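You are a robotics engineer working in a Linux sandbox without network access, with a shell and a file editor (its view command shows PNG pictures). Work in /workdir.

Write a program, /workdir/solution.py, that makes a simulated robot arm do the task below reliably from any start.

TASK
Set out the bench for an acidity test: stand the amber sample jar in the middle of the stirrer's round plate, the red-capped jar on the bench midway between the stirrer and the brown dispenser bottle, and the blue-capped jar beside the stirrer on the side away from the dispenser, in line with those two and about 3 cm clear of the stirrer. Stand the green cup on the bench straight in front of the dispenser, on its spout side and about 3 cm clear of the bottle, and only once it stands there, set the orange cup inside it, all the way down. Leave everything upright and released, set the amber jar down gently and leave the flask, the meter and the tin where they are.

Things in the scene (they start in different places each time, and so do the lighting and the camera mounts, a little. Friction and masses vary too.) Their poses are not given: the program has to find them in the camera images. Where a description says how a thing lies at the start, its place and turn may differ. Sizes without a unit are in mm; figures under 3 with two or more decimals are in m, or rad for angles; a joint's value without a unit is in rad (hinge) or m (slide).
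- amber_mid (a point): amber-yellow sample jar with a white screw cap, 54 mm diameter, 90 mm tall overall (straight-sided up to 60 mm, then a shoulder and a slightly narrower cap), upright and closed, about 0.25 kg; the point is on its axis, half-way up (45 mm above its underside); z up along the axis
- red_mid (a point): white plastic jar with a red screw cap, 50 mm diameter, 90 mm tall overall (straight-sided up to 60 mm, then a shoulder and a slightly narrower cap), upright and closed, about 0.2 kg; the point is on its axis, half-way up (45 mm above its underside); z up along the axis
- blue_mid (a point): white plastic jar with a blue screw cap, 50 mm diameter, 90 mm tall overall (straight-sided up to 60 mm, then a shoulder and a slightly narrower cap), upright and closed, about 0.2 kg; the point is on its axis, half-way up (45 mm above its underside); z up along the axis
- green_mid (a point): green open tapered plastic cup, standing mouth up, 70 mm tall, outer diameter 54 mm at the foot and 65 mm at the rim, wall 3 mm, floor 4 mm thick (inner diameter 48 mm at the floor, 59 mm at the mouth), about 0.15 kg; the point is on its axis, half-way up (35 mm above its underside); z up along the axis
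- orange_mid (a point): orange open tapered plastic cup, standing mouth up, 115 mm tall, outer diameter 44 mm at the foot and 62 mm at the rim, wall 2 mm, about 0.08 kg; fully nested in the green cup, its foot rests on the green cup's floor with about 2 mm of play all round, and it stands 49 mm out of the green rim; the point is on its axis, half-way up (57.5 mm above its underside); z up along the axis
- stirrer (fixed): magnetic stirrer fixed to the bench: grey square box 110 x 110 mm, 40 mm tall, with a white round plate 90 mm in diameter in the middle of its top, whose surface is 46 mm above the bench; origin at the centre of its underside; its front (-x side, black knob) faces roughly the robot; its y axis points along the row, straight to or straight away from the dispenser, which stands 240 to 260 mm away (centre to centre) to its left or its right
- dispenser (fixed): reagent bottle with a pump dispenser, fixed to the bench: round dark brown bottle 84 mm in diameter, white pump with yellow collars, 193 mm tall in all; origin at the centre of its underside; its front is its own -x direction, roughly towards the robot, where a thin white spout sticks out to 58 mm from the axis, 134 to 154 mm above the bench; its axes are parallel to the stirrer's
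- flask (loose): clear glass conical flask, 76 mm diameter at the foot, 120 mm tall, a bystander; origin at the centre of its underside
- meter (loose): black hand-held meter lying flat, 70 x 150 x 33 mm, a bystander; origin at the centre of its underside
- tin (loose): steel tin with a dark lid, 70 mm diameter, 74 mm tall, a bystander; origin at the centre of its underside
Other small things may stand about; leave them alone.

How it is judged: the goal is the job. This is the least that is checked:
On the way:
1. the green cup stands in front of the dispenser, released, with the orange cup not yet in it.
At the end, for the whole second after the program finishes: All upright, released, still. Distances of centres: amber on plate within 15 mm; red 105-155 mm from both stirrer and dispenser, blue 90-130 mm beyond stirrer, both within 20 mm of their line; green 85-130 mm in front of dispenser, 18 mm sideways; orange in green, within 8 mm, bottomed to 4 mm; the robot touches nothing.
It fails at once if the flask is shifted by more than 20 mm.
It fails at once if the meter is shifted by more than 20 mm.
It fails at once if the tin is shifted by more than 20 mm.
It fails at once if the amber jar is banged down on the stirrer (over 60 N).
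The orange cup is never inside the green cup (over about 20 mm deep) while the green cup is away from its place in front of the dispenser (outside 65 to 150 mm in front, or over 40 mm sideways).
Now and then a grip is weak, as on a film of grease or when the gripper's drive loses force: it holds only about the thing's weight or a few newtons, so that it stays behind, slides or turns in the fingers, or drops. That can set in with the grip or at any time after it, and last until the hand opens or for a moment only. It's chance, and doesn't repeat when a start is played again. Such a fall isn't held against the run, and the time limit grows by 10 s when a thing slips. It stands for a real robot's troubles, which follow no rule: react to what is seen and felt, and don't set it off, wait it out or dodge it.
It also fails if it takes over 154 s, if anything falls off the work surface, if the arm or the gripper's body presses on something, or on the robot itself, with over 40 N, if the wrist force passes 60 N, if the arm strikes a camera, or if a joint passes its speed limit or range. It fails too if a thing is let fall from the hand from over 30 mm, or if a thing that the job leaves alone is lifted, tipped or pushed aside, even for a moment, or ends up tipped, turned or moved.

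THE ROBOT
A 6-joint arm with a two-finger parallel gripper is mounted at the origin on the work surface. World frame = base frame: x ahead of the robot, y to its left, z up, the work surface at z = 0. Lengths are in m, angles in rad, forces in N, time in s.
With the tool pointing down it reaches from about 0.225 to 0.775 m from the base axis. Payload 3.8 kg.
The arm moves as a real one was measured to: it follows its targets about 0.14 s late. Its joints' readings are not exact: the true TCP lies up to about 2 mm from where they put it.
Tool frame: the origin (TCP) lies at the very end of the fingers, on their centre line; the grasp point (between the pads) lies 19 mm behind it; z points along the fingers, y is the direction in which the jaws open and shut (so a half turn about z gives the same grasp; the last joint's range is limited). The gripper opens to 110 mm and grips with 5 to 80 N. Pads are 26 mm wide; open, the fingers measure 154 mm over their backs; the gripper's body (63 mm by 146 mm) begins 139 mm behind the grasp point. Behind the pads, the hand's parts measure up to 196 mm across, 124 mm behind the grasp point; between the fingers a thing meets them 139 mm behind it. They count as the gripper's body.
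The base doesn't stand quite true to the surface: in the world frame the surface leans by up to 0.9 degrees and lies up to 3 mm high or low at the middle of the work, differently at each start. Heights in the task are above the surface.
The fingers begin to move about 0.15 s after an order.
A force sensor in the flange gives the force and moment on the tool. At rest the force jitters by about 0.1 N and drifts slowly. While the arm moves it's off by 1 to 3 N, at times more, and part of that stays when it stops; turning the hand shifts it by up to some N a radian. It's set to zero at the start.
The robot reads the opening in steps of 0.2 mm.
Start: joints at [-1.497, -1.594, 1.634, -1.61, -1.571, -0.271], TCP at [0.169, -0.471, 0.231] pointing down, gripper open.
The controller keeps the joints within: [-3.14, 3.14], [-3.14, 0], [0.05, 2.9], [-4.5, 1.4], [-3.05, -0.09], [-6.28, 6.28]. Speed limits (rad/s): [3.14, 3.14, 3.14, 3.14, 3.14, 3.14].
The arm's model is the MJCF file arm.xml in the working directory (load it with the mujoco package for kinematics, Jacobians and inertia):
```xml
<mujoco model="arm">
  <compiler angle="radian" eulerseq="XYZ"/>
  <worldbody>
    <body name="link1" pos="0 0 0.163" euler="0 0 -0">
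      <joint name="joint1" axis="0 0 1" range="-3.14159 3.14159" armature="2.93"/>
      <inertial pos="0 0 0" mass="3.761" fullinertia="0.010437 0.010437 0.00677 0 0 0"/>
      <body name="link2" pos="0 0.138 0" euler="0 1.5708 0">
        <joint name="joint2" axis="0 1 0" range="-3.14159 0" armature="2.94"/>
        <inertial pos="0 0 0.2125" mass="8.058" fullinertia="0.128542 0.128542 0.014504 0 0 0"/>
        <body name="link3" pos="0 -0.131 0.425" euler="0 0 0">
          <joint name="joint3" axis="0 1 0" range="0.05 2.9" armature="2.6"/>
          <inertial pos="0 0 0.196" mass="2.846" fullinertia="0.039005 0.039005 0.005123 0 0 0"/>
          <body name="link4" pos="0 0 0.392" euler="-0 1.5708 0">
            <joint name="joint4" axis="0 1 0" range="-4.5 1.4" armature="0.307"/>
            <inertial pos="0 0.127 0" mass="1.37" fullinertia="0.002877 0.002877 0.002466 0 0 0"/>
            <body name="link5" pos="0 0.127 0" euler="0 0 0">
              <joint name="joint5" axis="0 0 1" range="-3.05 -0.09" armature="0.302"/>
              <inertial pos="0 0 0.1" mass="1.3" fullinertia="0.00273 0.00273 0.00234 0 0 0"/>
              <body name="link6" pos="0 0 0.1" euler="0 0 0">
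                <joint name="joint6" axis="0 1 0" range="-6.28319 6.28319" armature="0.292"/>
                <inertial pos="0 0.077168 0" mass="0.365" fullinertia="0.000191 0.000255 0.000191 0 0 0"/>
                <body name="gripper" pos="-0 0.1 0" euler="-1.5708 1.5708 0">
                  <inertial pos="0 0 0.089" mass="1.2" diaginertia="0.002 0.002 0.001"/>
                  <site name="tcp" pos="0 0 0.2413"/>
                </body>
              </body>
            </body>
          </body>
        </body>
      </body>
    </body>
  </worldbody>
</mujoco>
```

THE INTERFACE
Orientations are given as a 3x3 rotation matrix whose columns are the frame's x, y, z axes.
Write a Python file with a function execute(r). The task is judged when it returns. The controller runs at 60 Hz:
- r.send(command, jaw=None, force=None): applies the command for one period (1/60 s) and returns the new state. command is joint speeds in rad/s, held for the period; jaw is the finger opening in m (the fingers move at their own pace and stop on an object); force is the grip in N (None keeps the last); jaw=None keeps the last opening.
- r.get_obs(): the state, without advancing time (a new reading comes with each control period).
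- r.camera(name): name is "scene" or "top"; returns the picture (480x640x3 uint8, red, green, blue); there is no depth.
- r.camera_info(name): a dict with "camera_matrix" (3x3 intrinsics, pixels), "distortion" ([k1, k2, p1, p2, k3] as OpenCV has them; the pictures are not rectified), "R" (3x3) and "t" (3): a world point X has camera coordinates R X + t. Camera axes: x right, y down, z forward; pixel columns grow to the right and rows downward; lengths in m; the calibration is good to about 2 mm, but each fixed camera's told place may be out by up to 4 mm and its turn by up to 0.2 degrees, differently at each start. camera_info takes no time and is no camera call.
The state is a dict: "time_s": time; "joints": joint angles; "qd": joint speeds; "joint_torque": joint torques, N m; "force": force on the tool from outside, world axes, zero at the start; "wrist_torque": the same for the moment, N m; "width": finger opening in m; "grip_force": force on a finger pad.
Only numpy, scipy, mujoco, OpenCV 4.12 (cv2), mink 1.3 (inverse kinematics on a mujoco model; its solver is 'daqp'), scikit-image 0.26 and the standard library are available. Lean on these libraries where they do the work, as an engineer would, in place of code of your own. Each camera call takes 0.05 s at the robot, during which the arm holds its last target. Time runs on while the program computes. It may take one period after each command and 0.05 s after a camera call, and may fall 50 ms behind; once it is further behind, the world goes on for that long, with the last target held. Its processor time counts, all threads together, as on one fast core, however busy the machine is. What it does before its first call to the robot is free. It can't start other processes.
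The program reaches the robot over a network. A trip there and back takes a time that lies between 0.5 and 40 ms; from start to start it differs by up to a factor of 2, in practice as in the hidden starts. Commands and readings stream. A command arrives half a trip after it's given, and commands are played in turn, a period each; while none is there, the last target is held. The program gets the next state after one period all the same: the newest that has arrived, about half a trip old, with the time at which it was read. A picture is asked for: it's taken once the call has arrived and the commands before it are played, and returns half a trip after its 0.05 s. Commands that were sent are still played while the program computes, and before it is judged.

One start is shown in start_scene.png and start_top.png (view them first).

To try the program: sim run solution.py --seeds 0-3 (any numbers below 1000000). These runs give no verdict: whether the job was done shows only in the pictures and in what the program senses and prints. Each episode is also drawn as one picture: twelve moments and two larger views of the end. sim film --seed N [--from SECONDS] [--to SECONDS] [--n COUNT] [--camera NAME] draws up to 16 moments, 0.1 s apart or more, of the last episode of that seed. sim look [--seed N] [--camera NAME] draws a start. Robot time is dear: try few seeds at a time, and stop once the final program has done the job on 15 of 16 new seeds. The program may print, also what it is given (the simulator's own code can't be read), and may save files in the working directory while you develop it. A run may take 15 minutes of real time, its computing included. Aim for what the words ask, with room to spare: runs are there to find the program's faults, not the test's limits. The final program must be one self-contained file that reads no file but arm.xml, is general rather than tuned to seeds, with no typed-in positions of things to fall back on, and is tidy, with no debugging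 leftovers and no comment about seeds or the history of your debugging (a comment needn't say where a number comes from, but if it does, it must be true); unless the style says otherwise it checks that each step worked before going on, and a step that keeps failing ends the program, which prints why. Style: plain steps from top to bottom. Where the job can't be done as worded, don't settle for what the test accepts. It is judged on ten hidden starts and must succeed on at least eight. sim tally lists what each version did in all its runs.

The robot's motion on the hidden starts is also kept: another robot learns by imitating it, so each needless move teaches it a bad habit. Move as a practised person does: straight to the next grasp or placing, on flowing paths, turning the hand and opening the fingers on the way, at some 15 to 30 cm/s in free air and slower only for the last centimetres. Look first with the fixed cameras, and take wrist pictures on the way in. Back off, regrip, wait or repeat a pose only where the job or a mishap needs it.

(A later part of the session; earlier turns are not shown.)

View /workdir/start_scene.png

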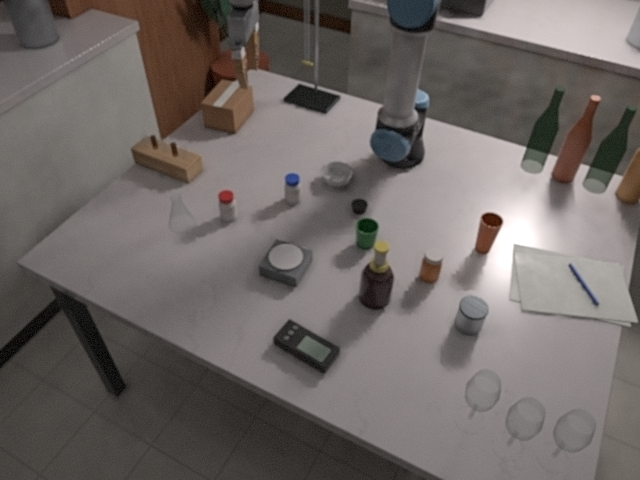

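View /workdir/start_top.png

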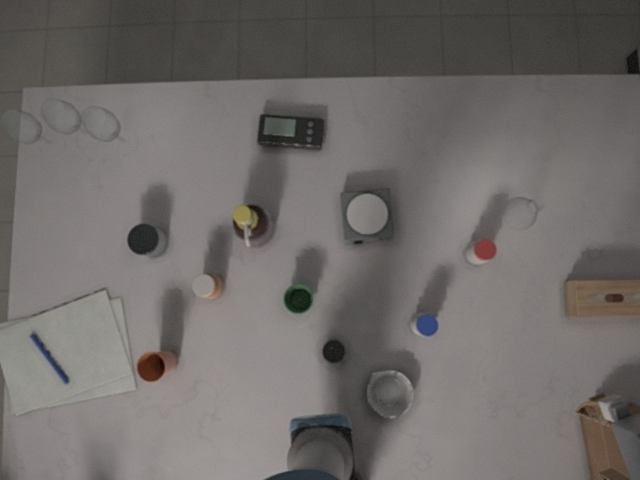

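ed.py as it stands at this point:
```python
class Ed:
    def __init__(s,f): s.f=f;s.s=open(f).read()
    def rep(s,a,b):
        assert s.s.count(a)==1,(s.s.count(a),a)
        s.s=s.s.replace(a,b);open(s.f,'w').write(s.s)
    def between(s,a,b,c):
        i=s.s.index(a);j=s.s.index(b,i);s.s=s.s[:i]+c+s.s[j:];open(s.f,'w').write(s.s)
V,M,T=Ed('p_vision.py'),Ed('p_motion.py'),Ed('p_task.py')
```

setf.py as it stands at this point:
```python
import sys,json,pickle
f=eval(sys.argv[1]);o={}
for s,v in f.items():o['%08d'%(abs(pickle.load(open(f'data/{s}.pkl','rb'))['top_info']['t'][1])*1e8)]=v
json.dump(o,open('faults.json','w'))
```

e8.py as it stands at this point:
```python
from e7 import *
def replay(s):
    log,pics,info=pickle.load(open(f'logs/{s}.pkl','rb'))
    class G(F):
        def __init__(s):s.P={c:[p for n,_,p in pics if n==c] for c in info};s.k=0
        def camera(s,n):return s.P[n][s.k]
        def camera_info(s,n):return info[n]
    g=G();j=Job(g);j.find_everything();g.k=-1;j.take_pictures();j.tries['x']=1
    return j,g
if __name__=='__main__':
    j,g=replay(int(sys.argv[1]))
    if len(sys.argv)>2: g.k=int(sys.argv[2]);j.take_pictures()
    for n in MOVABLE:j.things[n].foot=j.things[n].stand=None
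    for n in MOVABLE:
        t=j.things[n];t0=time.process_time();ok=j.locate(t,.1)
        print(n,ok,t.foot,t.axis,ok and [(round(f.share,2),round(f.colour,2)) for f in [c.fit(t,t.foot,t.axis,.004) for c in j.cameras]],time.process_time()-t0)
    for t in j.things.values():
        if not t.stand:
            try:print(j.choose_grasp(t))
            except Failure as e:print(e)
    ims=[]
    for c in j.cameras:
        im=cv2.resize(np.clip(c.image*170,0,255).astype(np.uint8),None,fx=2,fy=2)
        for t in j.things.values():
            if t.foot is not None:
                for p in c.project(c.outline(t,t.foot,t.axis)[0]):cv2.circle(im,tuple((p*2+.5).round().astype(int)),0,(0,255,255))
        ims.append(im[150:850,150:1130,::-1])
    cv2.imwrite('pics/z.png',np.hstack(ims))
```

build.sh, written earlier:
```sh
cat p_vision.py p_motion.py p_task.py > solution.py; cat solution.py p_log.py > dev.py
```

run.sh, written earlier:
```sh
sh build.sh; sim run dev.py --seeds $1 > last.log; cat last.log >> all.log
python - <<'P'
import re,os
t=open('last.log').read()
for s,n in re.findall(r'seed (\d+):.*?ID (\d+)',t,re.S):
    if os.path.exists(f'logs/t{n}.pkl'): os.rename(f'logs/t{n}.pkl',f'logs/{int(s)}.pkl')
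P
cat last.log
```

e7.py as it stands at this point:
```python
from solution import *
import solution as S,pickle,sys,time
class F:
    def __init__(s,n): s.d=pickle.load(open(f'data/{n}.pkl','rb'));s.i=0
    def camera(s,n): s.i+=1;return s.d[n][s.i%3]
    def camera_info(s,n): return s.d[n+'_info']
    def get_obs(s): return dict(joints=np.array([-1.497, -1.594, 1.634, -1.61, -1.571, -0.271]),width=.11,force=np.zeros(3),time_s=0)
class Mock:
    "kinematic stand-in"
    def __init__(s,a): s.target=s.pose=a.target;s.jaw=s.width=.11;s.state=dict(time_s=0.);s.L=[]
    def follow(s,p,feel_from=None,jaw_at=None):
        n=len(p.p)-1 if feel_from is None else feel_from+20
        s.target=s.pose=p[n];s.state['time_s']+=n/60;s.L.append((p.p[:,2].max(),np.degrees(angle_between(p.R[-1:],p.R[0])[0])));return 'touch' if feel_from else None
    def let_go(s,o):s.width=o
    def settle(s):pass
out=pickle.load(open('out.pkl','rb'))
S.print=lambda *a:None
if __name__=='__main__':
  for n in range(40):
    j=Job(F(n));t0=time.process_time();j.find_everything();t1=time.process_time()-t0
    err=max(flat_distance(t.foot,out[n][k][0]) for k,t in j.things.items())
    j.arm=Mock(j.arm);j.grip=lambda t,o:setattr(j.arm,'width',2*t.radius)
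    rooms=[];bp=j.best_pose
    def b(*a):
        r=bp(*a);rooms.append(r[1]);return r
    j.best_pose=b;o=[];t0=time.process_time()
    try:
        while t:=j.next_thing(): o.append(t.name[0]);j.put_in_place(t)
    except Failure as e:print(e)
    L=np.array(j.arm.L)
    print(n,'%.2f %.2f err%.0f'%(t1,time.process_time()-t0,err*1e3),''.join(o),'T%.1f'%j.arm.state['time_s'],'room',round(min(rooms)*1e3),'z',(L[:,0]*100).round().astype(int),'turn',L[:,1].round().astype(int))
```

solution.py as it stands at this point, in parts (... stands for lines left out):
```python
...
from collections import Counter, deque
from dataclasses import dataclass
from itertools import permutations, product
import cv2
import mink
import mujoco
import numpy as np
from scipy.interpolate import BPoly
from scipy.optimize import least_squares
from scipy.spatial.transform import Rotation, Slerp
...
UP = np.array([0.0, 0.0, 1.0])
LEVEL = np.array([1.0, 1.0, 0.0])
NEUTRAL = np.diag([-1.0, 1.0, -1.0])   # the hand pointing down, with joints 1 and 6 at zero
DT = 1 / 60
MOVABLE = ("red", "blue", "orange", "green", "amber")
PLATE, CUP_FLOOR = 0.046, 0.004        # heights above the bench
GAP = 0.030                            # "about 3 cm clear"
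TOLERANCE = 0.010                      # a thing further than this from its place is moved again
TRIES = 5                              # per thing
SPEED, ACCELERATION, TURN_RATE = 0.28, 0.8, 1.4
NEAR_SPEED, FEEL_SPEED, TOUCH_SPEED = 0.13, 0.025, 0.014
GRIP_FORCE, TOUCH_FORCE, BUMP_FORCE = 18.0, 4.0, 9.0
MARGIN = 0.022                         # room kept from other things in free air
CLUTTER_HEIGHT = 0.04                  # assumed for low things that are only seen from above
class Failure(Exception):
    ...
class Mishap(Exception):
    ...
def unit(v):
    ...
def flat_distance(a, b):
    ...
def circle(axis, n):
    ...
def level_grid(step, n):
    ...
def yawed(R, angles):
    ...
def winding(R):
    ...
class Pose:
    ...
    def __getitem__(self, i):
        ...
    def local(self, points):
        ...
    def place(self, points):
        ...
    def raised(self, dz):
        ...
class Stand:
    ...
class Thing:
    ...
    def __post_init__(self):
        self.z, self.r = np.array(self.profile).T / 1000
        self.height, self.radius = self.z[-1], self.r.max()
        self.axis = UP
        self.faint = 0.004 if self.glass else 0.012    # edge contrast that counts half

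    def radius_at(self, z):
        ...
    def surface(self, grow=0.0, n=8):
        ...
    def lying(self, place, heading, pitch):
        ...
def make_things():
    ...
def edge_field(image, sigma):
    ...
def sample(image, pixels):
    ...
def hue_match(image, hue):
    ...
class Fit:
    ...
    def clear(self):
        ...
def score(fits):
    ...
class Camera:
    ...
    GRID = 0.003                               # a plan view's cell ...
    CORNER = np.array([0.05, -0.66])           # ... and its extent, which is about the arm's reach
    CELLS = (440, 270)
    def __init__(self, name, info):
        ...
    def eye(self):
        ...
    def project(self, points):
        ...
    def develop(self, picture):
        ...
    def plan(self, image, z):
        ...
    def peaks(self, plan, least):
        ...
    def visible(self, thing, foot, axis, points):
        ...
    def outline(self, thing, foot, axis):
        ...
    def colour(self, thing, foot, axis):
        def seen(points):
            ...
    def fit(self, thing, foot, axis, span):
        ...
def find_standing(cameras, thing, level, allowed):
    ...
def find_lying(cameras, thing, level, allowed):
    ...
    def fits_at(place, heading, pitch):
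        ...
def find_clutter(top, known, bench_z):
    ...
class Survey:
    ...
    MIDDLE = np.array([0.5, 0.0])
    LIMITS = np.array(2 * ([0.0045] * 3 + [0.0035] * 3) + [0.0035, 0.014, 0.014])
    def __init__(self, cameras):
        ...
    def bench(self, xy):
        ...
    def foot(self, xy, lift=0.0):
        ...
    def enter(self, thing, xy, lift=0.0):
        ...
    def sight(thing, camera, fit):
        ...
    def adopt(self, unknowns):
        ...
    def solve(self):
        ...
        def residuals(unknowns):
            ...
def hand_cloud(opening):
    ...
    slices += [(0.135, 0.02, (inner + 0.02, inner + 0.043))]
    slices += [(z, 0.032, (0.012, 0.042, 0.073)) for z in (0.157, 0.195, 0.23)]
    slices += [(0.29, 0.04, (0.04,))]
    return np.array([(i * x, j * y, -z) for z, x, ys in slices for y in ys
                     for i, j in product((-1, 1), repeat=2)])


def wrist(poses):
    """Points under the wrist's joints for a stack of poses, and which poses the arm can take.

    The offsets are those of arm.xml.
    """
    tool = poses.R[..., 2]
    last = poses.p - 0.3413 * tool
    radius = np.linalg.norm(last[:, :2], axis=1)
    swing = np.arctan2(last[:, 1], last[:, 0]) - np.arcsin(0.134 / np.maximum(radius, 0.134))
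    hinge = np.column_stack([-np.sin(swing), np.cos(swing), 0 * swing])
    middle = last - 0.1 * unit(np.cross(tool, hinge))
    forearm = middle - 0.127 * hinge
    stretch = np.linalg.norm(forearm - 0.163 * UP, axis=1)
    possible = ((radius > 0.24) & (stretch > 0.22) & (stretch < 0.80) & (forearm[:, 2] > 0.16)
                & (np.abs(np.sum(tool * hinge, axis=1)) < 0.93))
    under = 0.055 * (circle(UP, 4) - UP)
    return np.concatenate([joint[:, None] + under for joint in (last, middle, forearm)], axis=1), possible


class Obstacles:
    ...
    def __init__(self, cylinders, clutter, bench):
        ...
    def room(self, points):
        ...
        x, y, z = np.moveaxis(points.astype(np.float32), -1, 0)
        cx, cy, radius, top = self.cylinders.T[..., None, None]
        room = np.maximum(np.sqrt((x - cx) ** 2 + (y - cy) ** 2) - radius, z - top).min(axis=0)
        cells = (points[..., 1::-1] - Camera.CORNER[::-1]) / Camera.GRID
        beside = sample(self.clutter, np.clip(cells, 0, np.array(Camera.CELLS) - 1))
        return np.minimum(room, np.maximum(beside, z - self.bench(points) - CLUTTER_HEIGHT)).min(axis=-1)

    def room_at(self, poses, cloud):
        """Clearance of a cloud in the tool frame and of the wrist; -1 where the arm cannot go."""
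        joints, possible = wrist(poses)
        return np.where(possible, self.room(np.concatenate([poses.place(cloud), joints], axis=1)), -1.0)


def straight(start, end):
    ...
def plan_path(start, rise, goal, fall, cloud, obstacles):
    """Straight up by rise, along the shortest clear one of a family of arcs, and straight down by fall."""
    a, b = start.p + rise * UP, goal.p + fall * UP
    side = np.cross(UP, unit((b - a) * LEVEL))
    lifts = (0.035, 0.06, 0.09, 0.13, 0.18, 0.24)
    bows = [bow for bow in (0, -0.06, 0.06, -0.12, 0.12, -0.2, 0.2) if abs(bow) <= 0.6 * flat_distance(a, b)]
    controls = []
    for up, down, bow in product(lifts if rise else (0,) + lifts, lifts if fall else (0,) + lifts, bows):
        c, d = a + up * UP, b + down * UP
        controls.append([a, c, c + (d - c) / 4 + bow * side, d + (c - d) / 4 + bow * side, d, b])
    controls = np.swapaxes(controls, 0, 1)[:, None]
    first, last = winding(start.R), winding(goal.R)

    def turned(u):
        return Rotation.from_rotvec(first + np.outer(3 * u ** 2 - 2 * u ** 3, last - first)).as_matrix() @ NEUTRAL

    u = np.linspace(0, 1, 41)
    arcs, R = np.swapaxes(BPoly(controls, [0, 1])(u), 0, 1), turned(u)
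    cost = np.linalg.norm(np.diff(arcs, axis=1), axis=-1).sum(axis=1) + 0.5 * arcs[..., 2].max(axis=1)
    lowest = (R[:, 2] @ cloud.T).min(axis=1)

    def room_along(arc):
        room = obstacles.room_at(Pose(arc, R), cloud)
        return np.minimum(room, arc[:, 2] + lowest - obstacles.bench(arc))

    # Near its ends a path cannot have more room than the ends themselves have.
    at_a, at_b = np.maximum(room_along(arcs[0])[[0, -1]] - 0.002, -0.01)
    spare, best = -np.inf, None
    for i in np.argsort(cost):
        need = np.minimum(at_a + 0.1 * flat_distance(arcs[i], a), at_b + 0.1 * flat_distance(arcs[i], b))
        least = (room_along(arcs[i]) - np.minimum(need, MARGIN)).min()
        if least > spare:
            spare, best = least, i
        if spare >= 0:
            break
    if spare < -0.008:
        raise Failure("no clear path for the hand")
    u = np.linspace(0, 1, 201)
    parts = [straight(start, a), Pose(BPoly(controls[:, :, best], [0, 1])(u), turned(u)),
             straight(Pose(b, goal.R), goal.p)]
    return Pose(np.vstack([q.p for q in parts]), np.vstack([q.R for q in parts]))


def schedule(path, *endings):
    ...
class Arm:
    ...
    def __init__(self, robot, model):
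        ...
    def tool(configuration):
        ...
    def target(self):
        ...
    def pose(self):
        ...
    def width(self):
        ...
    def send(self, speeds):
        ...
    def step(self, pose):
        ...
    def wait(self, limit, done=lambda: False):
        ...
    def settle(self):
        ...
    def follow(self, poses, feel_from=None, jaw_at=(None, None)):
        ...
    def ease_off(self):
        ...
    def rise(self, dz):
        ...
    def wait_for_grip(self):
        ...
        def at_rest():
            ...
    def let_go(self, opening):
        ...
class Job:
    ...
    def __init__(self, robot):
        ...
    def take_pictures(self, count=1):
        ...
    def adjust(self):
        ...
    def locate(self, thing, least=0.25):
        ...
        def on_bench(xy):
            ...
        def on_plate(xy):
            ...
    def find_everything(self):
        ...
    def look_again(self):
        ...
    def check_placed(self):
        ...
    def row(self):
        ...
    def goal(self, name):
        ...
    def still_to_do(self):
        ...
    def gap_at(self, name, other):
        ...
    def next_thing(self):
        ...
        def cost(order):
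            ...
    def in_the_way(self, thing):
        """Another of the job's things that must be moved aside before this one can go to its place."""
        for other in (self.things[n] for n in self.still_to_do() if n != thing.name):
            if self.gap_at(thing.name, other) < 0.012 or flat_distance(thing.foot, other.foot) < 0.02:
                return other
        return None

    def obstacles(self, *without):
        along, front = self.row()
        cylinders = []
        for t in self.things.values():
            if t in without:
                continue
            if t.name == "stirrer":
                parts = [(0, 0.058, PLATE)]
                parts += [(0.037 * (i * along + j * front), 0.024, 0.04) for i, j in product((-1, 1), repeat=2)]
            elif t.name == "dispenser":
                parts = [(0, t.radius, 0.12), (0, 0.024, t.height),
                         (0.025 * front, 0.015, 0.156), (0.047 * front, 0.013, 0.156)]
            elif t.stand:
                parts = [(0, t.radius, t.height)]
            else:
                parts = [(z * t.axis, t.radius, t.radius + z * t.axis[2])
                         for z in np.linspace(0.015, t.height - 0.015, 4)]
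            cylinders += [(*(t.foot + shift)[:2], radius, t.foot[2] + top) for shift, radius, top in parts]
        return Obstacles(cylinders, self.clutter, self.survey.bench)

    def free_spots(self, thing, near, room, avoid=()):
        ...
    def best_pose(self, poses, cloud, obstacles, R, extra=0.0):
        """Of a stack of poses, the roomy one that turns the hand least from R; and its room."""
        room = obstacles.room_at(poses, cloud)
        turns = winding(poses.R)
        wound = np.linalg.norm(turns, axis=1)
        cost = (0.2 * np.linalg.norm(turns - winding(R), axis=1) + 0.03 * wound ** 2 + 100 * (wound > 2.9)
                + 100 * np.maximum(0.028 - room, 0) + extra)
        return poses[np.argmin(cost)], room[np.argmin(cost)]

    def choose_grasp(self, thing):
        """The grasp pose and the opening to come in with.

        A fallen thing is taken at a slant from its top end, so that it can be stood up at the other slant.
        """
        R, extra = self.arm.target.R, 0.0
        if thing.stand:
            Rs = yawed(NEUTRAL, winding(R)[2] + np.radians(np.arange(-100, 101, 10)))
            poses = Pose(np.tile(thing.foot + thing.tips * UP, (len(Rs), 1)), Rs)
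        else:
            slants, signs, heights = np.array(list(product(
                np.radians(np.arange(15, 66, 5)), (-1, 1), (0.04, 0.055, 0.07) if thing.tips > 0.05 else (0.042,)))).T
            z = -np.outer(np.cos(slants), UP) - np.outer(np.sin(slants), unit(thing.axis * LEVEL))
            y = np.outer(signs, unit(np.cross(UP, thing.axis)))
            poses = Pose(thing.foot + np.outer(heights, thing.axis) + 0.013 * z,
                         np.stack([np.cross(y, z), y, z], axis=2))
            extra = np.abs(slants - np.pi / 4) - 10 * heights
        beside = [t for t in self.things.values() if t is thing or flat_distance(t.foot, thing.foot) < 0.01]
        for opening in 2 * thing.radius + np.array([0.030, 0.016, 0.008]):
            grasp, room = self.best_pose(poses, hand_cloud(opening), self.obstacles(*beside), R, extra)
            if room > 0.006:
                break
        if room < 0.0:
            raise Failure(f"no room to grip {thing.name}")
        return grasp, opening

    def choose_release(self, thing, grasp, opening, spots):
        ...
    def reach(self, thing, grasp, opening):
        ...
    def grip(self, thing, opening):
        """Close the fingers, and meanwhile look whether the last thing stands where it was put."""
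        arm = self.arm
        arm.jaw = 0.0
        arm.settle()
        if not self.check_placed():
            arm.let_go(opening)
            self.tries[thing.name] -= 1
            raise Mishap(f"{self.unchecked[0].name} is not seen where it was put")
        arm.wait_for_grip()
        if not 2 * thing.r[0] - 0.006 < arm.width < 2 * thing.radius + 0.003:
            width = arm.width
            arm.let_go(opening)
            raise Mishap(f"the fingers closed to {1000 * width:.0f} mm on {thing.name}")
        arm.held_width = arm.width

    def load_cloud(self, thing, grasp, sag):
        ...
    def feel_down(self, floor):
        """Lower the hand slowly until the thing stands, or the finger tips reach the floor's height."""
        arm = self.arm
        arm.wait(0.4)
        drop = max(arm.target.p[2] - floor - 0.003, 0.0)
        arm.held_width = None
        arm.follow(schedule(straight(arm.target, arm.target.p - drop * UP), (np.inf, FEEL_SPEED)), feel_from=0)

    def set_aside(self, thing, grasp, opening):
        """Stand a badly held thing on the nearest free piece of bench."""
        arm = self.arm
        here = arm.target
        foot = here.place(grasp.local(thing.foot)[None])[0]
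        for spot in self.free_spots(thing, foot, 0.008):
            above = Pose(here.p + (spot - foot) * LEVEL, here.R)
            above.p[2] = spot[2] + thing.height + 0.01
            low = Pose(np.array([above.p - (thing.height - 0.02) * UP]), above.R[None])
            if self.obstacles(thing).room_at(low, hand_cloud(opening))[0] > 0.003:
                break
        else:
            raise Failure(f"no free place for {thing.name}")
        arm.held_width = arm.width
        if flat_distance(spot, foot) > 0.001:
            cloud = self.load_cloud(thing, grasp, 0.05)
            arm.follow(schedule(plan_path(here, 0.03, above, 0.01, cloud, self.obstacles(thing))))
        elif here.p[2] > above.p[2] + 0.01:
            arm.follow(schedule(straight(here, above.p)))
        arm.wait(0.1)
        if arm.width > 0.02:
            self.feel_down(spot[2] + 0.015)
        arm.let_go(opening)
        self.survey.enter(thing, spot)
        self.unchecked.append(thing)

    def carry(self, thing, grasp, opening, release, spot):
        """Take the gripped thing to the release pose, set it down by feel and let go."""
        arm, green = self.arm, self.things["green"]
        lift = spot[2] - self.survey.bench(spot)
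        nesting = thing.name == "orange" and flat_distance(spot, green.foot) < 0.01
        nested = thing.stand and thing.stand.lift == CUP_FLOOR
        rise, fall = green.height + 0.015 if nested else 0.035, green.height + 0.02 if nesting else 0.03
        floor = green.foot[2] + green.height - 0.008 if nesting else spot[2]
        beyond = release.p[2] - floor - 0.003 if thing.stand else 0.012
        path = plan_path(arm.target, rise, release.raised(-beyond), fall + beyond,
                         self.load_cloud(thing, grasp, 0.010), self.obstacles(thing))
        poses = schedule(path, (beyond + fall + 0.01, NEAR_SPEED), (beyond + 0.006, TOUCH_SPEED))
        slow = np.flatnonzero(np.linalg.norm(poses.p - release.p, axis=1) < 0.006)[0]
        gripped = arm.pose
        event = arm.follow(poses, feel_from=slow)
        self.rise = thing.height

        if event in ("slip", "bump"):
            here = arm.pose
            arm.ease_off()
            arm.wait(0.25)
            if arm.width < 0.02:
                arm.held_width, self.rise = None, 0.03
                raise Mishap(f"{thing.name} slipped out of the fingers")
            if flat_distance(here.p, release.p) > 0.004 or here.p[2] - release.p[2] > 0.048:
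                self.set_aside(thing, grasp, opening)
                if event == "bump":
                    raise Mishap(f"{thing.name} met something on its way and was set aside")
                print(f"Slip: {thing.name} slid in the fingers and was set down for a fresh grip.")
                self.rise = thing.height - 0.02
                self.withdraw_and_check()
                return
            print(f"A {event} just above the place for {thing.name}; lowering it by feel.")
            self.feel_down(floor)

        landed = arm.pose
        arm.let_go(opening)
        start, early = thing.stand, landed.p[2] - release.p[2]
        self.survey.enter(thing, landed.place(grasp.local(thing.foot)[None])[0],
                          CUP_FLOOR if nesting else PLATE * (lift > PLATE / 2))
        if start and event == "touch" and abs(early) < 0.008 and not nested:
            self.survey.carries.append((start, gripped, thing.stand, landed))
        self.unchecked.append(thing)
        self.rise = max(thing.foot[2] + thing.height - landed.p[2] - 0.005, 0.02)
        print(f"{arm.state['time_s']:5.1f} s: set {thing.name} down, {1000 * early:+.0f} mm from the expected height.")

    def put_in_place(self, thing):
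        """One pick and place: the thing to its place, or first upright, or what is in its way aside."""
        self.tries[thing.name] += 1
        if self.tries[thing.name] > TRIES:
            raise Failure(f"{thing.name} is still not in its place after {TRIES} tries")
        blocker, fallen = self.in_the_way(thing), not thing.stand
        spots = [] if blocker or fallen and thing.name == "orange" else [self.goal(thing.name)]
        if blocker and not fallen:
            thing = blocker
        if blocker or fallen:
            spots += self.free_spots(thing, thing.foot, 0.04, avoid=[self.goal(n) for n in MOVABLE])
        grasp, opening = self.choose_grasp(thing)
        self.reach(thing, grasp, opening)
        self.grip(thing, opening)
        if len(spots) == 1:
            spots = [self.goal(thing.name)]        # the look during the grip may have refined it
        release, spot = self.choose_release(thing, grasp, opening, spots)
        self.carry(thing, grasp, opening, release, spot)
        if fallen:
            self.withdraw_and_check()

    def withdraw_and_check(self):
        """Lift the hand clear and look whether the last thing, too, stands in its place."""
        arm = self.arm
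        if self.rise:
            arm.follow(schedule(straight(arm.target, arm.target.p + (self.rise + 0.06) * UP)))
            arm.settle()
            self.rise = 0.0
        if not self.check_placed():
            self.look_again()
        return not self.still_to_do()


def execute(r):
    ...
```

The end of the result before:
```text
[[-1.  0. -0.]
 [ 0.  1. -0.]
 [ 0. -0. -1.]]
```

```bash
cd /workdir; sed -i 's/np.diag(\[NN\])    /np.diag([-1.0, 1.0, -1.0])   /' p_vision.py; sh build.sh; sed -i 's/np.degrees(angle_between(p.R\[-1:\],p.R\[0\])\[0\])/np.degrees(np.linalg.norm(winding(p.R[-1])-winding(p.R[0])))/' e7.py
cat > e9.py <<'E'
from e7 import *
rng=np.random.default_rng(0)
def mk(n):
    j=Job(F(n));j.find_everything();j.arm=Mock(j.arm);j.grip=lambda t,o:setattr(j.arm,'width',2*t.radius);j.check_placed=lambda:True
    return j
def go(j):
    o=[];g=j.choose_grasp
    j.choose_grasp=lambda t:(o.append(t.name[0]),g(t))[1]
    try:
        while t:=j.next_thing(): j.put_in_place(t)
    except Failure as e:o.append(' FAIL '+str(e))
    return ''.join(o)
import copy
for n in range(6):
    j=mk(n);T=j.things
    j.survey.enter(T['orange'],j.goal('green'));a,b=j.goal('red'),j.goal('blue');j.survey.enter(T['red'],b);j.survey.enter(T['blue'],a)
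    print('swap',n,go(j))
res=Counter()
for n in range(20):
    j0=mk(n)
    for k in range(5):
        j=copy.copy(j0);j.things=copy.deepcopy(j0.things);j.tries=Counter();j.arm=copy.copy(j0.arm);j.grip=lambda t,o:setattr(j.arm,'width',2*t.radius)
        t=j.things[MOVABLE[k]]
        while 1:
            p=t.foot+rng.random()*(j.goal('green' if t.name=='orange' else t.name)-t.foot)*LEVEL+rng.normal(size=3)*.05*LEVEL
            if j.obstacles(t).room(p[None,None])[0]>.075:break
        h=rng.random()*6.28;t.foot,t.axis=t.lying(p,h,0);t.stand=None
        r=go(j);res['FAIL' in r]+=1
        if 'FAIL' in r:print(n,t.name,p.round(2),round(np.degrees(h-np.arctan2(p[1],p[0])))%360,r)
print(res)
E
OMP_NUM_THREADS=1 python e9.py
```

```text
swap 0 ogorabr
swap 1 abrbogo
swap 2 abrbogo
swap 3 ogoabrb
swap 4 ogoabrb
swap 5 oabrbgo
0 green [ 0.53 -0.16 -0.  ] 356 g FAIL no room to grip green
1 amber [ 0.38 -0.39  0.  ] 222 a FAIL no clear path for the hand
2 amber [ 0.4  -0.26 -0.  ] 233 ag FAIL no clear path for the hand
3 green [ 0.54  0.09 -0.  ] 153 g FAIL no clear path for the hand
4 amber [ 0.54  0.02 -0.  ] 114 ag FAIL no clear path for the hand
6 amber [ 0.49 -0.07 -0.  ] 197 ag FAIL no clear path for the hand
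7 amber [0.31 0.18 0.  ] 102 a FAIL no clear path for the hand
8 amber [ 0.48  0.31 -0.  ] 122 a FAIL no clear path for the hand
9 blue [ 0.5  -0.09  0.  ] 179 bg FAIL no clear path for the hand
9 amber [ 0.55  0.26 -0.  ] 43 ag FAIL no clear path for the hand
10 amber [ 0.5 -0.  -0. ] 165 ag FAIL no clear path for the hand
11 amber [ 0.52 -0.27  0.  ] 151 ag FAIL no clear path for the hand
13 amber [0.66 0.25 0.  ] 192 a FAIL no clear path for the hand
14 blue [ 0.73 -0.29 -0.  ] 31 b FAIL no clear path for the hand
14 orange [ 0.4  -0.41  0.  ] 166 or FAIL no clear path for the hand
14 green [ 0.58  0.27 -0.  ] 108 gg FAIL no clear path for the hand
17 amber [0.41 0.17 0.  ] 87 ar FAIL no clear path for the hand
Counter({False: 83, True: 17})
```

```bash
cd /workdir; python - <<'E'
from ed import *
M.between('def wrist(poses)','    tool = poses','''def wrist(poses, slack):
    """Points under the wrist's joints for a stack of poses, and which poses the arm takes with slack.

    The offsets are those of arm.xml.
    """
''')
M.between('    possible = (','    under =','''    possible = ((radius > 0.18 + slack) & (stretch > 0.18 + slack) & (stretch < 0.805 - slack / 8)
                & (forearm[:, 2] > 0.11 + slack) & (np.abs(np.sum(tool * hinge, axis=1)) < 0.96 - slack))
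''')
M.rep("def room_at(self, poses, cloud):","def room_at(self, poses, cloud, slack=0.0):")
M.rep("wrist(poses)\n","wrist(poses, slack)\n")
T.rep("        room = obstacles.room_at(poses, cloud)\n","        room = obstacles.room_at(poses, cloud, slack=0.07)\n")
E
sh build.sh; sed -i 's/raise Failure("no clear path for the hand")/raise Failure(f"path {spare:.3f} {rise:.2f} {fall:.2f} {a.round(2)} {b.round(2)} {first.round(1)} {last.round(1)} {at_a:.3f} {at_b:.3f} {np.argmin(room_along(arcs[best]))}")/' solution.py;  OMP_NUM_THREADS=1 python e9.py
```

```text
swap 0 ogorabr
swap 1 abrbogo
swap 2 abrbogo
swap 3 ogoabrb
swap 4 ogoabrb
swap 5 oabrbgo
0 green [ 0.53 -0.16 -0.  ] 356 g FAIL no room to grip green
1 amber [ 0.38 -0.39  0.  ] 222 ar FAIL path -0.990 0.00 0.05 [ 0.69 -0.03  0.19] [0.48 0.09 0.08] [-0.4  0.7  0.9] [0.  0.  1.1] -0.010 0.015 0
2 green [0.34 0.17 0.  ] 157 g FAIL no room to grip green
2 amber [ 0.4  -0.26 -0.  ] 233 ag FAIL path -0.990 0.00 0.03 [0.51 0.16 0.19] [0.39 0.29 0.06] [-0.1  1.   0.2] [0.  0.  0.2] -0.010 0.015 0
3 green [ 0.54  0.09 -0.  ] 153 gg FAIL path -0.990 0.00 0.03 [0.62 0.18 0.12] [0.63 0.18 0.06] [-0.2  0.7  0.5] [0.  0.  0.2] -0.010 0.015 0
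4 green [ 0.29 -0.27  0.  ] 186 g FAIL no room to grip green
4 amber [ 0.54  0.02 -0.  ] 114 ag FAIL path -0.990 0.00 0.03 [0.67 0.04 0.19] [ 0.3  -0.31  0.06] [ 0.4  0.7 -0.9] [ 0.   0.  -0.7] -0.010 0.015 0
6 amber [ 0.49 -0.07 -0.  ] 197 ag FAIL path -0.990 0.00 0.03 [0.64 0.2  0.19] [ 0.36 -0.25  0.06] [ 0.5  1.1 -0.8] [ 0.   0.  -0.6] -0.010 0.015 0
7 orange [ 0.27 -0.25 -0.  ] 213 o FAIL no room to grip orange
7 amber [0.31 0.18 0.  ] 102 ag FAIL path -0.990 0.00 0.03 [ 0.65 -0.19  0.19] [ 0.54 -0.09  0.06] [ 0.5  0.7 -1.3] [ 0.   0.  -0.9] -0.010 0.015 0
8 amber [ 0.48  0.31 -0.  ] 122 ar FAIL path -0.991 0.00 0.05 [0.6  0.18 0.19] [0.43 0.05 0.08] [ 0.1  0.8 -0.2] [ 0.   0.  -0.2] -0.010 0.015 0
9 amber [ 0.55  0.26 -0.  ] 43 ag FAIL path -0.991 0.00 0.03 [ 0.65 -0.1   0.19] [ 0.49 -0.22  0.06] [ 0.6  0.9 -1.1] [ 0.   0.  -0.8] -0.010 0.015 0
10 amber [ 0.5 -0.  -0. ] 165 ag FAIL path -0.991 0.00 0.03 [0.69 0.09 0.19] [ 0.53 -0.23  0.06] [ 0.6  1.  -1. ] [ 0.   0.  -0.1] -0.010 0.015 0
11 amber [ 0.52 -0.27  0.  ] 151 ag FAIL path -0.991 0.00 0.03 [0.67 0.1  0.19] [0.45 0.24 0.06] [ 0.5  1.  -0.9] [ 0.   0.  -0.7] -0.010 0.015 0
14 orange [ 0.4  -0.41  0.  ] 166 or FAIL path -0.991 0.00 0.05 [ 0.42 -0.45  0.17] [ 0.46 -0.16  0.08] [ 0.1  0.8 -0.3] [ 0.   0.  -0.3] -0.010 0.015 0
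17 amber [0.41 0.17 0.  ] 87 ar FAIL path -0.990 0.00 0.05 [0.65 0.16 0.19] [0.4  0.27 0.08] [ 0.7  1.2 -0.9] [ 0.   0.  -0.5] -0.010 0.015 0
19 amber [0.56 0.18 0.  ] 263 ag FAIL path -0.990 0.00 0.03 [ 0.6  -0.23  0.19] [ 0.37 -0.34  0.06] [-1.4 -0.5 -2. ] [ 0.   0.  -1.4] -0.010 0.015 0
Counter({False: 83, True: 17})
```

```bash
cd /workdir; python - <<'E'
from ed import *
T.rep("        room = obstacles.room_at(poses, cloud, slack=0.07)\n","        room = np.minimum(*(obstacles.room_at(poses.raised(dz), cloud, slack=0.05) for dz in (0.0, 0.13)))\n")
E
sh build.sh; sed -i 's/raise Failure("no clear path for the hand")/raise Failure(f"path {spare:.3f} {rise:.2f} {fall:.2f} {a.round(2)} {b.round(2)} {first.round(1)} {last.round(1)} {at_a:.3f} {at_b:.3f} {np.argmin(room_along(arcs[best]))}")/' solution.py;  OMP_NUM_THREADS=1 python e9.py; sh build.sh; OMP_NUM_THREADS=1 python e7.py | awk '{print $1,$4,$5,$6,$8}' | paste -sd'|'
```

```text
swap 0 ogorabr
swap 1 abrbogo
swap 2 abrbogo
swap 3 ogoabrb
swap 4 ogoabrb
swap 5 oabrbgo
0 green [ 0.53 -0.16 -0.  ] 356 g FAIL no room to grip green
Counter({False: 99, True: 1})
0 err4 rgoba T23.1 27|1 err4 arbgo T21.8 28|2 err4 agbor T24.3 23|3 err3 rgboa T24.8 27|4 err3 grabo T22.6 21|5 err4 grboa T23.5 27|6 err2 gabor T22.0 20|7 err2 bgaor T25.5 27|8 err3 bagor T23.1 28|9 err4 rbgoa T22.9 25|10 err3 grabo T22.6 27|11 err4 rbgao T24.3 12|12 err4 argbo T23.0 27|13 err2 rgabo T24.3 24|14 err3 rgboa T25.0 26|15 err3 gbaor T22.3 27|16 err6 brgao T23.4 27|17 err7 gobar T23.2 16|18 err5 brgoa T22.2 26|19 err2 goabr T25.4 27|20 err3 gbora T24.0 27|21 err4 rabgo T22.3 28|22 err4 abrgo T23.1 25|23 err5 rgabo T22.7 23|24 err6 brgao T21.5 17|25 err4 abrgo T24.2 28|26 err7 gbaor T24.3 28|27 err4 agrbo T23.0 27|28 err2 abrgo T24.7 27|29 err7 rgabo T21.9 10|30 err7 groba T23.8 12|31 err2 ragob T23.6 27|32 err4 rbgao T24.5 26|33 err2 gbora T25.8 19|34 err5 arbgo T23.0 28|35 err3 agbor T25.2 17|36 err4 bargo T23.2 28|37 err5 bgrao T22.5 27|38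 err5 rbago T23.3 17|39 err4 rbgoa T22.7 27
```

```bash
cd /workdir; cat > e10.py <<'E'
from e7 import *
for n in (11,17,24,29,30,35,38,33):
    j=Job(F(n));j.find_everything();j.arm=Mock(j.arm);j.grip=lambda t,o:setattr(j.arm,'width',2*t.radius)
    bp=j.best_pose
    def b(poses,cloud,ob,*a):
        r=bp(poses,cloud,ob,*a)
        if r[1]<.02:
            P=r[0].place(cloud);c=ob.cylinders
            d=np.maximum(np.linalg.norm(P[:,None,:2]-c[:,:2],axis=2)-c[:,2],P[:,None,2]-c[:,3]);i,k=np.unravel_index(d.argmin(),d.shape)
            print(n,t.name,r[0].p.round(2),'room',r[1].round(3),'cyl',d.min().round(3),c[k].round(3),cloud[i].round(3))
        return r
    j.best_pose=b
    while t:=j.next_thing(): j.put_in_place(t)
E
python e10.py; python setf.py "{16:['knock',[['orange',20]],0.09],19:['drop',2,3,24],20:['drop',1,65,20],21:['drop',5,55,20]}"; sh run.sh 16; sh run.sh 19-21
```

```text
11 red [ 0.66 -0.03  0.03] room 0.012 cyl 0.012 [0.705 0.045 0.024 0.039] [0.014 0.062 0.   ]
17 red [0.65 0.02 0.03] room 0.016 cyl 0.021 [0.693 0.111 0.024 0.04 ] [0.014 0.062 0.   ]
24 green [0.45 0.23 0.03] room 0.017 cyl 0.017 [0.44  0.301 0.027 0.092] [0.014 0.048 0.   ]
29 red [0.67 0.02 0.03] room 0.01 cyl 0.01 [0.676 0.152 0.058 0.042] [-0.014  0.062  0.   ]
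30 red [0.68 0.09 0.03] room 0.012 cyl 0.017 [0.642 0.172 0.024 0.038] [-0.014  0.062  0.   ]
35 blue [ 0.71 -0.16  0.03] room 0.017 cyl 0.025 [ 0.741 -0.082  0.024  0.04 ] [0.014 0.062 0.   ]
38 red [0.59 0.08 0.03] room 0.019 cyl 0.019 [0.624 0.176 0.024 0.038] [0.014 0.062 0.   ]
38 blue [0.52 0.1  0.03] room 0.017 cyl 0.017 [0.55  0.174 0.024 0.038] [-0.014  0.062  0.   ]
38 blue [0.58 0.32 0.03] room 0.018 cyl 0.018 [0.605 0.386 0.035 0.07 ] [-0.014 -0.04   0.   ]
33 red [ 0.69 -0.01  0.03] room 0.019 cyl 0.02 [ 0.645 -0.1    0.024  0.039] [-0.014 -0.062  0.   ]
seed 16: ran (44.15 s, 2.86 s of it while the program computed)
  peaks (forces smoothed over 0.04 s; joint_speed as a share of its limit): {'wrist_N': 13.68, 'joint_speed': 0.63}
  printed:
    AFTER KNOCK [('orange', array([ 0.395, -0.237,  0.023]), array([0.94, 0.34, 0.08]))]
     14.0 s: set orange down, +2 mm from the expected height.
     19.7 s: set blue down, +0 mm from the expected height.
     24.4 s: set red down, +0 mm from the expected height.
     29.4 s: set green down, +0 mm from the expected height.
     35.5 s: set amber down, +1 mm from the expected height.
     41.7 s: set orange down, +0 mm from the expected height.
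    Done: everything stands in its place.
    ID 59347657
seed 16 drawn, picture: /workdir/pics/film_62_16.png
1 run
seed 19: ran (41.33 s, 0.85 s of it while the program computed)
  peaks (forces smoothed over 0.04 s; joint_speed as a share of its limit): {'wrist_N': 16.27, 'joint_speed': 0.42}
  printed:
      6.0 s: set green down, +3 mm from the expected height.
    INJECT 8.875
    Looking again: orange slipped out of the fingers.
     19.7 s: set red down, +1 mm from the expected height.
     26.4 s: set orange down, +1 mm from the expected height.
     33.6 s: set amber down, +1 mm from the expected height.
     38.8 s: set blue down, +1 mm from the expected height.
    Done: everything stands in its place.
    ID 59198443
seed 20: ran (13.58 s, 3.44 s of it while the program computed)
  peaks (forces smoothed over 0.04 s; joint_speed as a share of its limit): {'wrist_N': 4.64, 'joint_speed': 0.29}
  printed:
    INJECT 4.625
    Looking again: green slipped out of the fingers.
    Stopped: no room to grip green.
    ID 57189899
seed 21: ran (44.3 s, 2.05 s of it while the program computed)
  peaks (forces smoothed over 0.04 s; joint_speed as a share of its limit): {'wrist_N': 20.94, 'joint_speed': 0.7}
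  printed:
      7.2 s: set red down, -2 mm from the expected height.
     12.2 s: set amber down, -1 mm from the expected height.
     17.0 s: set blue down, +0 mm from the expected height.
     22.0 s: set green down, +1 mm from the expected height.
    INJECT 25.5333
    Looking again: orange slipped out of the fingers.
     36.4 s: set orange down, +9 mm from the expected height.
     41.8 s: set orange down, -0 mm from the expected height.
    Done: everything stands in its place.
    ID 59843322
seed 19 drawn, picture: /workdir/pics/film_65_19.png
seed 20 drawn, picture: /workdir/pics/film_65_20.png
seed 21 drawn, picture: /workdir/pics/film_65_21.png
3 run
```

```bash
cd /workdir; python e8.py 20
```

View /workdir/pics/z.png

```text
red True [ 0.5166      0.2126     -0.00292338] [0. 0. 1.] [(np.float64(0.86), np.float32(0.96)), (np.float64(0.71), np.float32(0.74))] 0.11555042899999979
blue True [ 0.3944      0.1808     -0.00275012] [0. 0. 1.] [(np.float64(0.83), np.float32(0.99)), (np.float64(0.76), np.float32(0.52))] 0.11857257300000024
orange True [ 0.3726     -0.3204      0.00383611] [0. 0. 1.] [(np.float64(0.8), np.float32(0.74)), (np.float64(0.91), np.float32(0.77))] 0.11570258500000019
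green True [ 0.53276602 -0.03819253  0.0278376 ] [ 0.06954215 -0.99449902  0.07833002] [(np.float64(0.68), np.float32(0.85)), (np.float64(0.57), np.float32(0.83))] 0.8044341429999999
amber True [ 4.68200000e-01 -4.54000000e-02  3.91702263e-04] [0. 0. 1.] [(np.float64(0.69), np.float32(0.37)), (np.float64(0.48), np.float32(0.37))] 2.2135352849999994
no room to grip green
```

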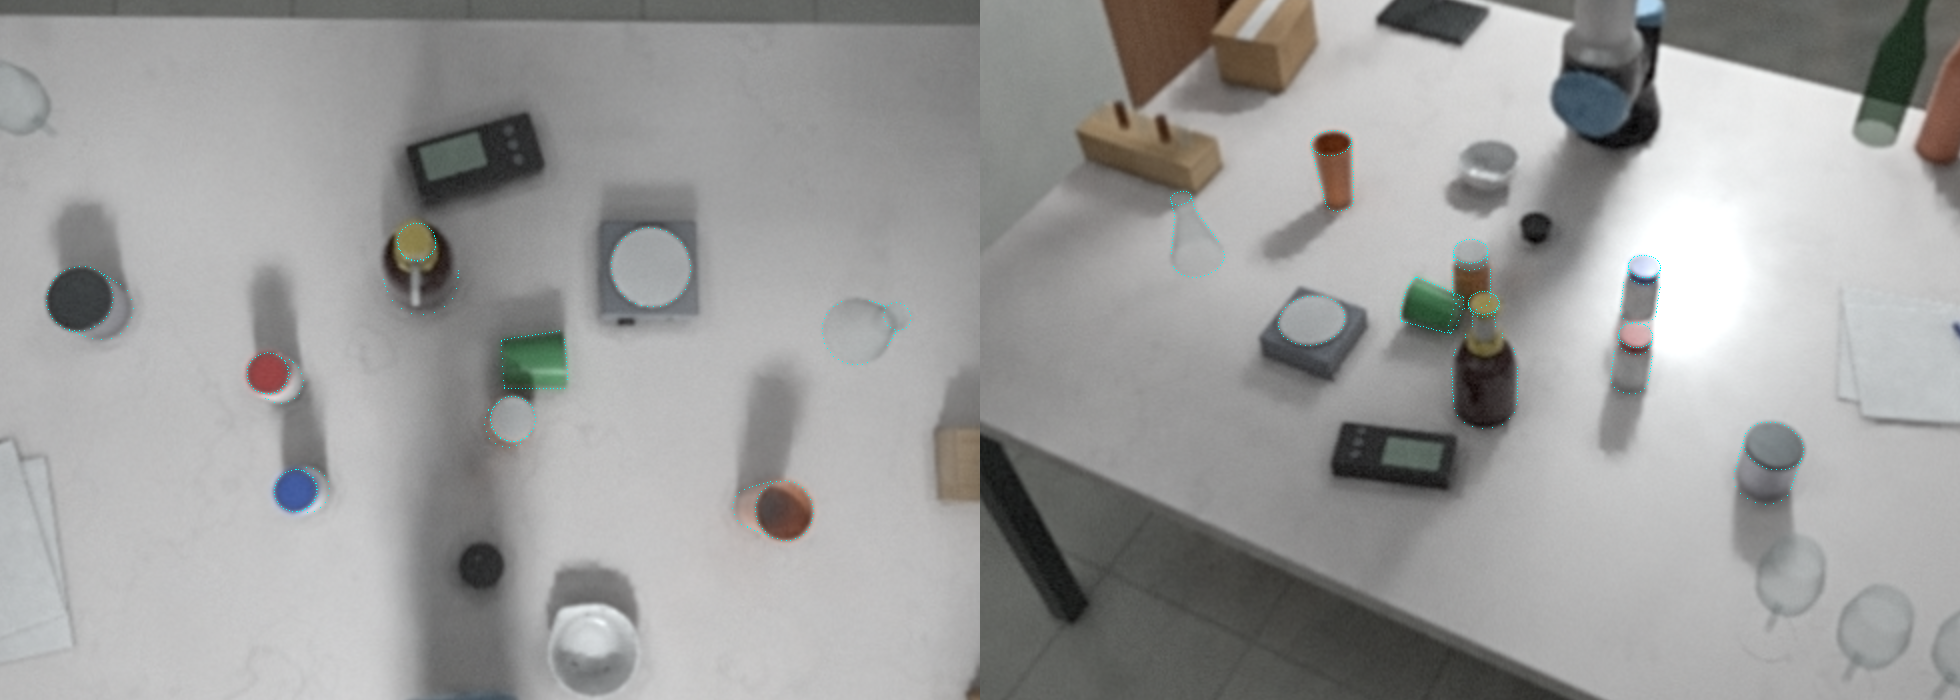

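```bash
cd /workdir; python - <<'E'
from ed import *
T.rep('''        """The grasp pose and the opening to come in with.
''','''        """The grasp pose and the opening to come in with; None if the fingers have no room.
''')
T.between("            if room > 0.006:","    # Acting",'''            if room > 0.005:
                return grasp, opening
        return None

    def choose_release(self, thing, grasp, spots):
        """The pose that stands the gripped thing on the first of the spots where the hand has room."""
        upright = Rotation.align_vectors([UP], [thing.axis])[0].as_matrix() @ grasp.R
        Rs = yawed(upright, np.radians(np.arange(-120, 121, 10)))
        hand = hand_cloud(thing.let_go_width)
        for spot in spots:
            obstacles = self.obstacles(thing, *self.things_at(spot))
            poses = Pose(spot - Rs @ grasp.local(thing.foot), Rs)
            release, room = self.best_pose(poses, hand, obstacles, grasp.R)
            if room > (0.0 if thing.stand else 0.012):
                return release, spot
        raise Failure(f"no room to set {thing.name} down")

''')
T.rep('''        beside = [t for t in self.things.values() if t is thing or flat_distance(t.foot, thing.foot) < 0.01]
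''','''        hand_in = self.obstacles(*self.things_at(thing.foot))
''')
T.rep("self.obstacles(*beside), R","hand_in, R")
T.s=T.s.replace("hand_in","obstacles");T.rep("    def obstacles(self, *without):",'''    def things_at(self, place):
        return [self.things[n] for n in MOVABLE if flat_distance(self.things[n].foot, place) < 0.015]

    def obstacles(self, *without):''')
T.rep("or flat_distance(thing.foot, other.foot) < 0.02:","or other in self.things_at(thing.foot):")
V.rep("        self.axis = UP\n","        self.axis = UP\n        self.let_go_width = 2 * self.radius + 0.020\n")
T.rep("def set_aside(self, thing, grasp, opening):","def set_aside(self, thing, grasp):")
T.rep("room_at(low, hand_cloud(opening))","room_at(low, hand_cloud(thing.let_go_width))")
T.rep("        arm.let_go(opening)\n        self.survey.enter(thing, spot)","        arm.let_go(thing.let_go_width)\n        self.survey.enter(thing, spot)")
T.rep("def carry(self, thing, grasp, opening, release, spot):","def carry(self, thing, grasp, release, spot):")
T.rep("self.set_aside(thing, grasp, opening)","self.set_aside(thing, grasp)")
T.rep("        arm.let_go(opening)\n        start, early","        arm.let_go(thing.let_go_width)\n        start, early")
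T.rep('nesting = thing.name == "orange" and flat_distance(spot, green.foot) < 0.01','nesting = thing is not green and green in self.things_at(spot)')
T.between("    def put_in_place","    def withdraw_and_check",'''    def choose_move(self, wanted):
        """What to pick up for the wanted thing's sake, and how: itself, or whatever hinders it."""
        green, orange = self.things["green"], self.things["orange"]
        first = wanted.stand and self.in_the_way(wanted) or wanted
        for thing in sorted((self.things[n] for n in MOVABLE), key=lambda t: flat_distance(t.foot, first.foot)):
            if flat_distance(thing.foot, first.foot) > 0.16 or thing is green and orange in self.things_at(green.foot):
                continue
            if choice := self.choose_grasp(thing):
                return thing, *choice
        raise Failure(f"no room to grip {first.name}")

    def choose_spots(self, thing, wanted):
        """Where the gripped thing may go: its own place if that is ready, or else free bench nearby."""
        todo = self.still_to_do()
        ready = thing.name in todo and not self.in_the_way(thing)
        if thing.name == "orange":
            ready = ready and thing.stand and "green" not in todo
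        if ready and thing.stand:
            return [self.goal(thing.name)]
        avoid = [self.goal(n) for n in MOVABLE if n != "orange"] + [wanted.foot] * (thing is not wanted)
        return [self.goal(thing.name)] * bool(ready) + self.free_spots(thing, thing.foot, 0.04, avoid)

    def put_in_place(self, wanted):
        """One pick and place towards getting the wanted thing to its place."""
        self.tries[wanted.name] += 1
        if self.tries[wanted.name] > TRIES:
            raise Failure(f"{wanted.name} is still not in its place after {TRIES} tries")
        thing, grasp, opening = self.choose_move(wanted)
        fallen = not thing.stand
        self.reach(thing, grasp, opening)
        self.grip(thing, opening)
        release, spot = self.choose_release(thing, grasp, self.choose_spots(thing, wanted))
        self.carry(thing, grasp, release, spot)
        if fallen:
            self.withdraw_and_check()

''')
T.rep("            self.tries[thing.name] -= 1\n","")
V.rep("TRIES = 5 ","TRIES = 6 ")
E
sh build.sh; OMP_NUM_THREADS=1 python e9.py; cat > e11.py <<'E'
from e7 import *
import solution
H={}
hm=solution.hue_match
for n in range(40):
    j=Job(F(n));j.find_everything()
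    for t in j.things.values():
        for c in j.cameras:
            rec=[]
            solution.hue_match=lambda im,h:(rec.append(im),hm(im,h))[1]
            f=c.fit(t,t.foot,UP,.004);solution.hue_match=hm
            h=s=0
            if rec:
                x=cv2.cvtColor(rec[0],cv2.COLOR_RGB2HSV)[0];h=np.median((x[:,0]-t.hue[0]+180)%360-180);s=np.median(x[:,1])
            H.setdefault((t.name,c.name),[]).append((h,s,f.share,f.colour))
for k,v in H.items():print(k,*[f'{a}:{np.percentile(x,[0,10,50,90,100]).round(2)}' for a,x in zip('hsec',np.array(v).T)])
E
python e11.py
```

```text
swap 0 ogorabr
swap 1 abrbogo
swap 2 abrbogo
swap 3 ogoabrb
swap 4 ogoabrb
swap 5 oabrbgo
0 green [ 0.53 -0.16 -0.  ] 356 grg FAIL no room to grip green
Counter({False: 99, True: 1})
('dispenser', 'top') h:[-7.28 -6.15 -0.31  4.16  8.64] s:[0.27 0.31 0.34 0.38 0.39] e:[0.43 0.57 0.66 0.76 0.81] c:[0.76 0.83 0.92 0.97 0.99]
('dispenser', 'scene') h:[-7.78 -6.46 -0.62  4.91  5.58] s:[0.15 0.25 0.34 0.39 0.41] e:[0.62 0.69 0.73 0.78 0.83] c:[0.46 0.77 0.86 0.92 0.96]
('stirrer', 'top') h:[0. 0. 0. 0. 0.] s:[0. 0. 0. 0. 0.] e:[0.97 0.98 0.99 0.99 0.99] c:[1. 1. 1. 1. 1.]
('stirrer', 'scene') h:[0. 0. 0. 0. 0.] s:[0. 0. 0. 0. 0.] e:[0.84 0.88 0.96 0.98 0.98] c:[1. 1. 1. 1. 1.]
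('red', 'top') h:[0.64 1.33 2.57 3.19 4.08] s:[0.26 0.32 0.47 0.52 0.54] e:[0.71 0.79 0.85 0.89 0.92] c:[0.74 0.9  0.94 0.98 0.99]
('red', 'scene') h:[-1.72  0.81  2.84  3.52  4.  ] s:[0.11 0.24 0.44 0.55 0.58] e:[0.59 0.63 0.71 0.78 0.8 ] c:[0.38 0.76 0.88 0.94 0.96]
('blue', 'top') h:[-2.69 -1.96 -0.24  1.6   2.15] s:[0.22 0.27 0.49 0.54 0.58] e:[0.73 0.77 0.85 0.9  0.92] c:[0.77 0.94 0.99 1.   1.  ]
('blue', 'scene') h:[-5.02 -1.47  0.78  3.71  7.82] s:[0.1  0.16 0.35 0.53 0.59] e:[0.5  0.62 0.72 0.79 0.81] c:[0.21 0.54 0.89 0.98 0.99]
('orange', 'top') h:[-6.41 -3.85 -1.    1.07  2.81] s:[0.22 0.29 0.61 0.64 0.66] e:[0.75 0.79 0.83 0.86 0.88] c:[0.56 0.71 0.84 0.89 0.93]
('orange', 'scene') h:[-10.82  -3.87   0.22   3.56   4.71] s:[0.16 0.25 0.57 0.75 0.79] e:[0.67 0.79 0.89 0.92 0.95] c:[0.29 0.71 0.84 0.91 0.98]
('green', 'top') h:[-1.52 -0.93  1.08  4.02  5.05] s:[0.1  0.14 0.35 0.43 0.45] e:[0.74 0.79 0.86 0.93 0.97] c:[0.37 0.46 0.74 0.82 0.91]
('green', 'scene') h:[-58.85  -8.14  -0.45   0.97   1.39] s:[0.13 0.17 0.49 0.65 0.68] e:[0.46 0.78 0.89 0.93 0.95] c:[0.13 0.49 0.83 0.87 0.91]
('amber', 'top') h:[-5.88 -3.93 -2.75 -1.65 -1.34] s:[0.08 0.12 0.16 0.2  0.23] e:[0.57 0.67 0.79 0.88 0.9 ] c:[0.14 0.4  0.6  0.78 0.89]
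('amber', 'scene') h:[-7.03 -3.78 -0.82  0.13 12.24] s:[0.14 0.22 0.34 0.41 0.46] e:[0.1  0.42 0.59 0.7  0.76] c:[0.37 0.49 0.81 0.93 0.99]
('tin', 'top') h:[0. 0. 0. 0. 0.] s:[0. 0. 0. 0. 0.] e:[0.81 0.87 0.91 0.94 0.96] c:[1. 1. 1. 1. 1.]
('tin', 'scene') h:[0. 0. 0. 0. 0.] s:[0. 0. 0. 0. 0.] e:[0.68 0.8  0.89 0.92 0.92] c:[1. 1. 1. 1. 1.]
('flask', 'top') h:[0. 0. 0. 0. 0.] s:[0. 0. 0. 0. 0.] e:[0.36 0.41 0.58 0.7  0.8 ] c:[0.5  0.81 1.   1.   1.  ]
('flask', 'scene') h:[0. 0. 0. 0. 0.] s:[0. 0. 0. 0. 0.] e:[0.46 0.49 0.7  0.81 0.85] c:[0.62 0.88 1.   1.   1.  ]
```

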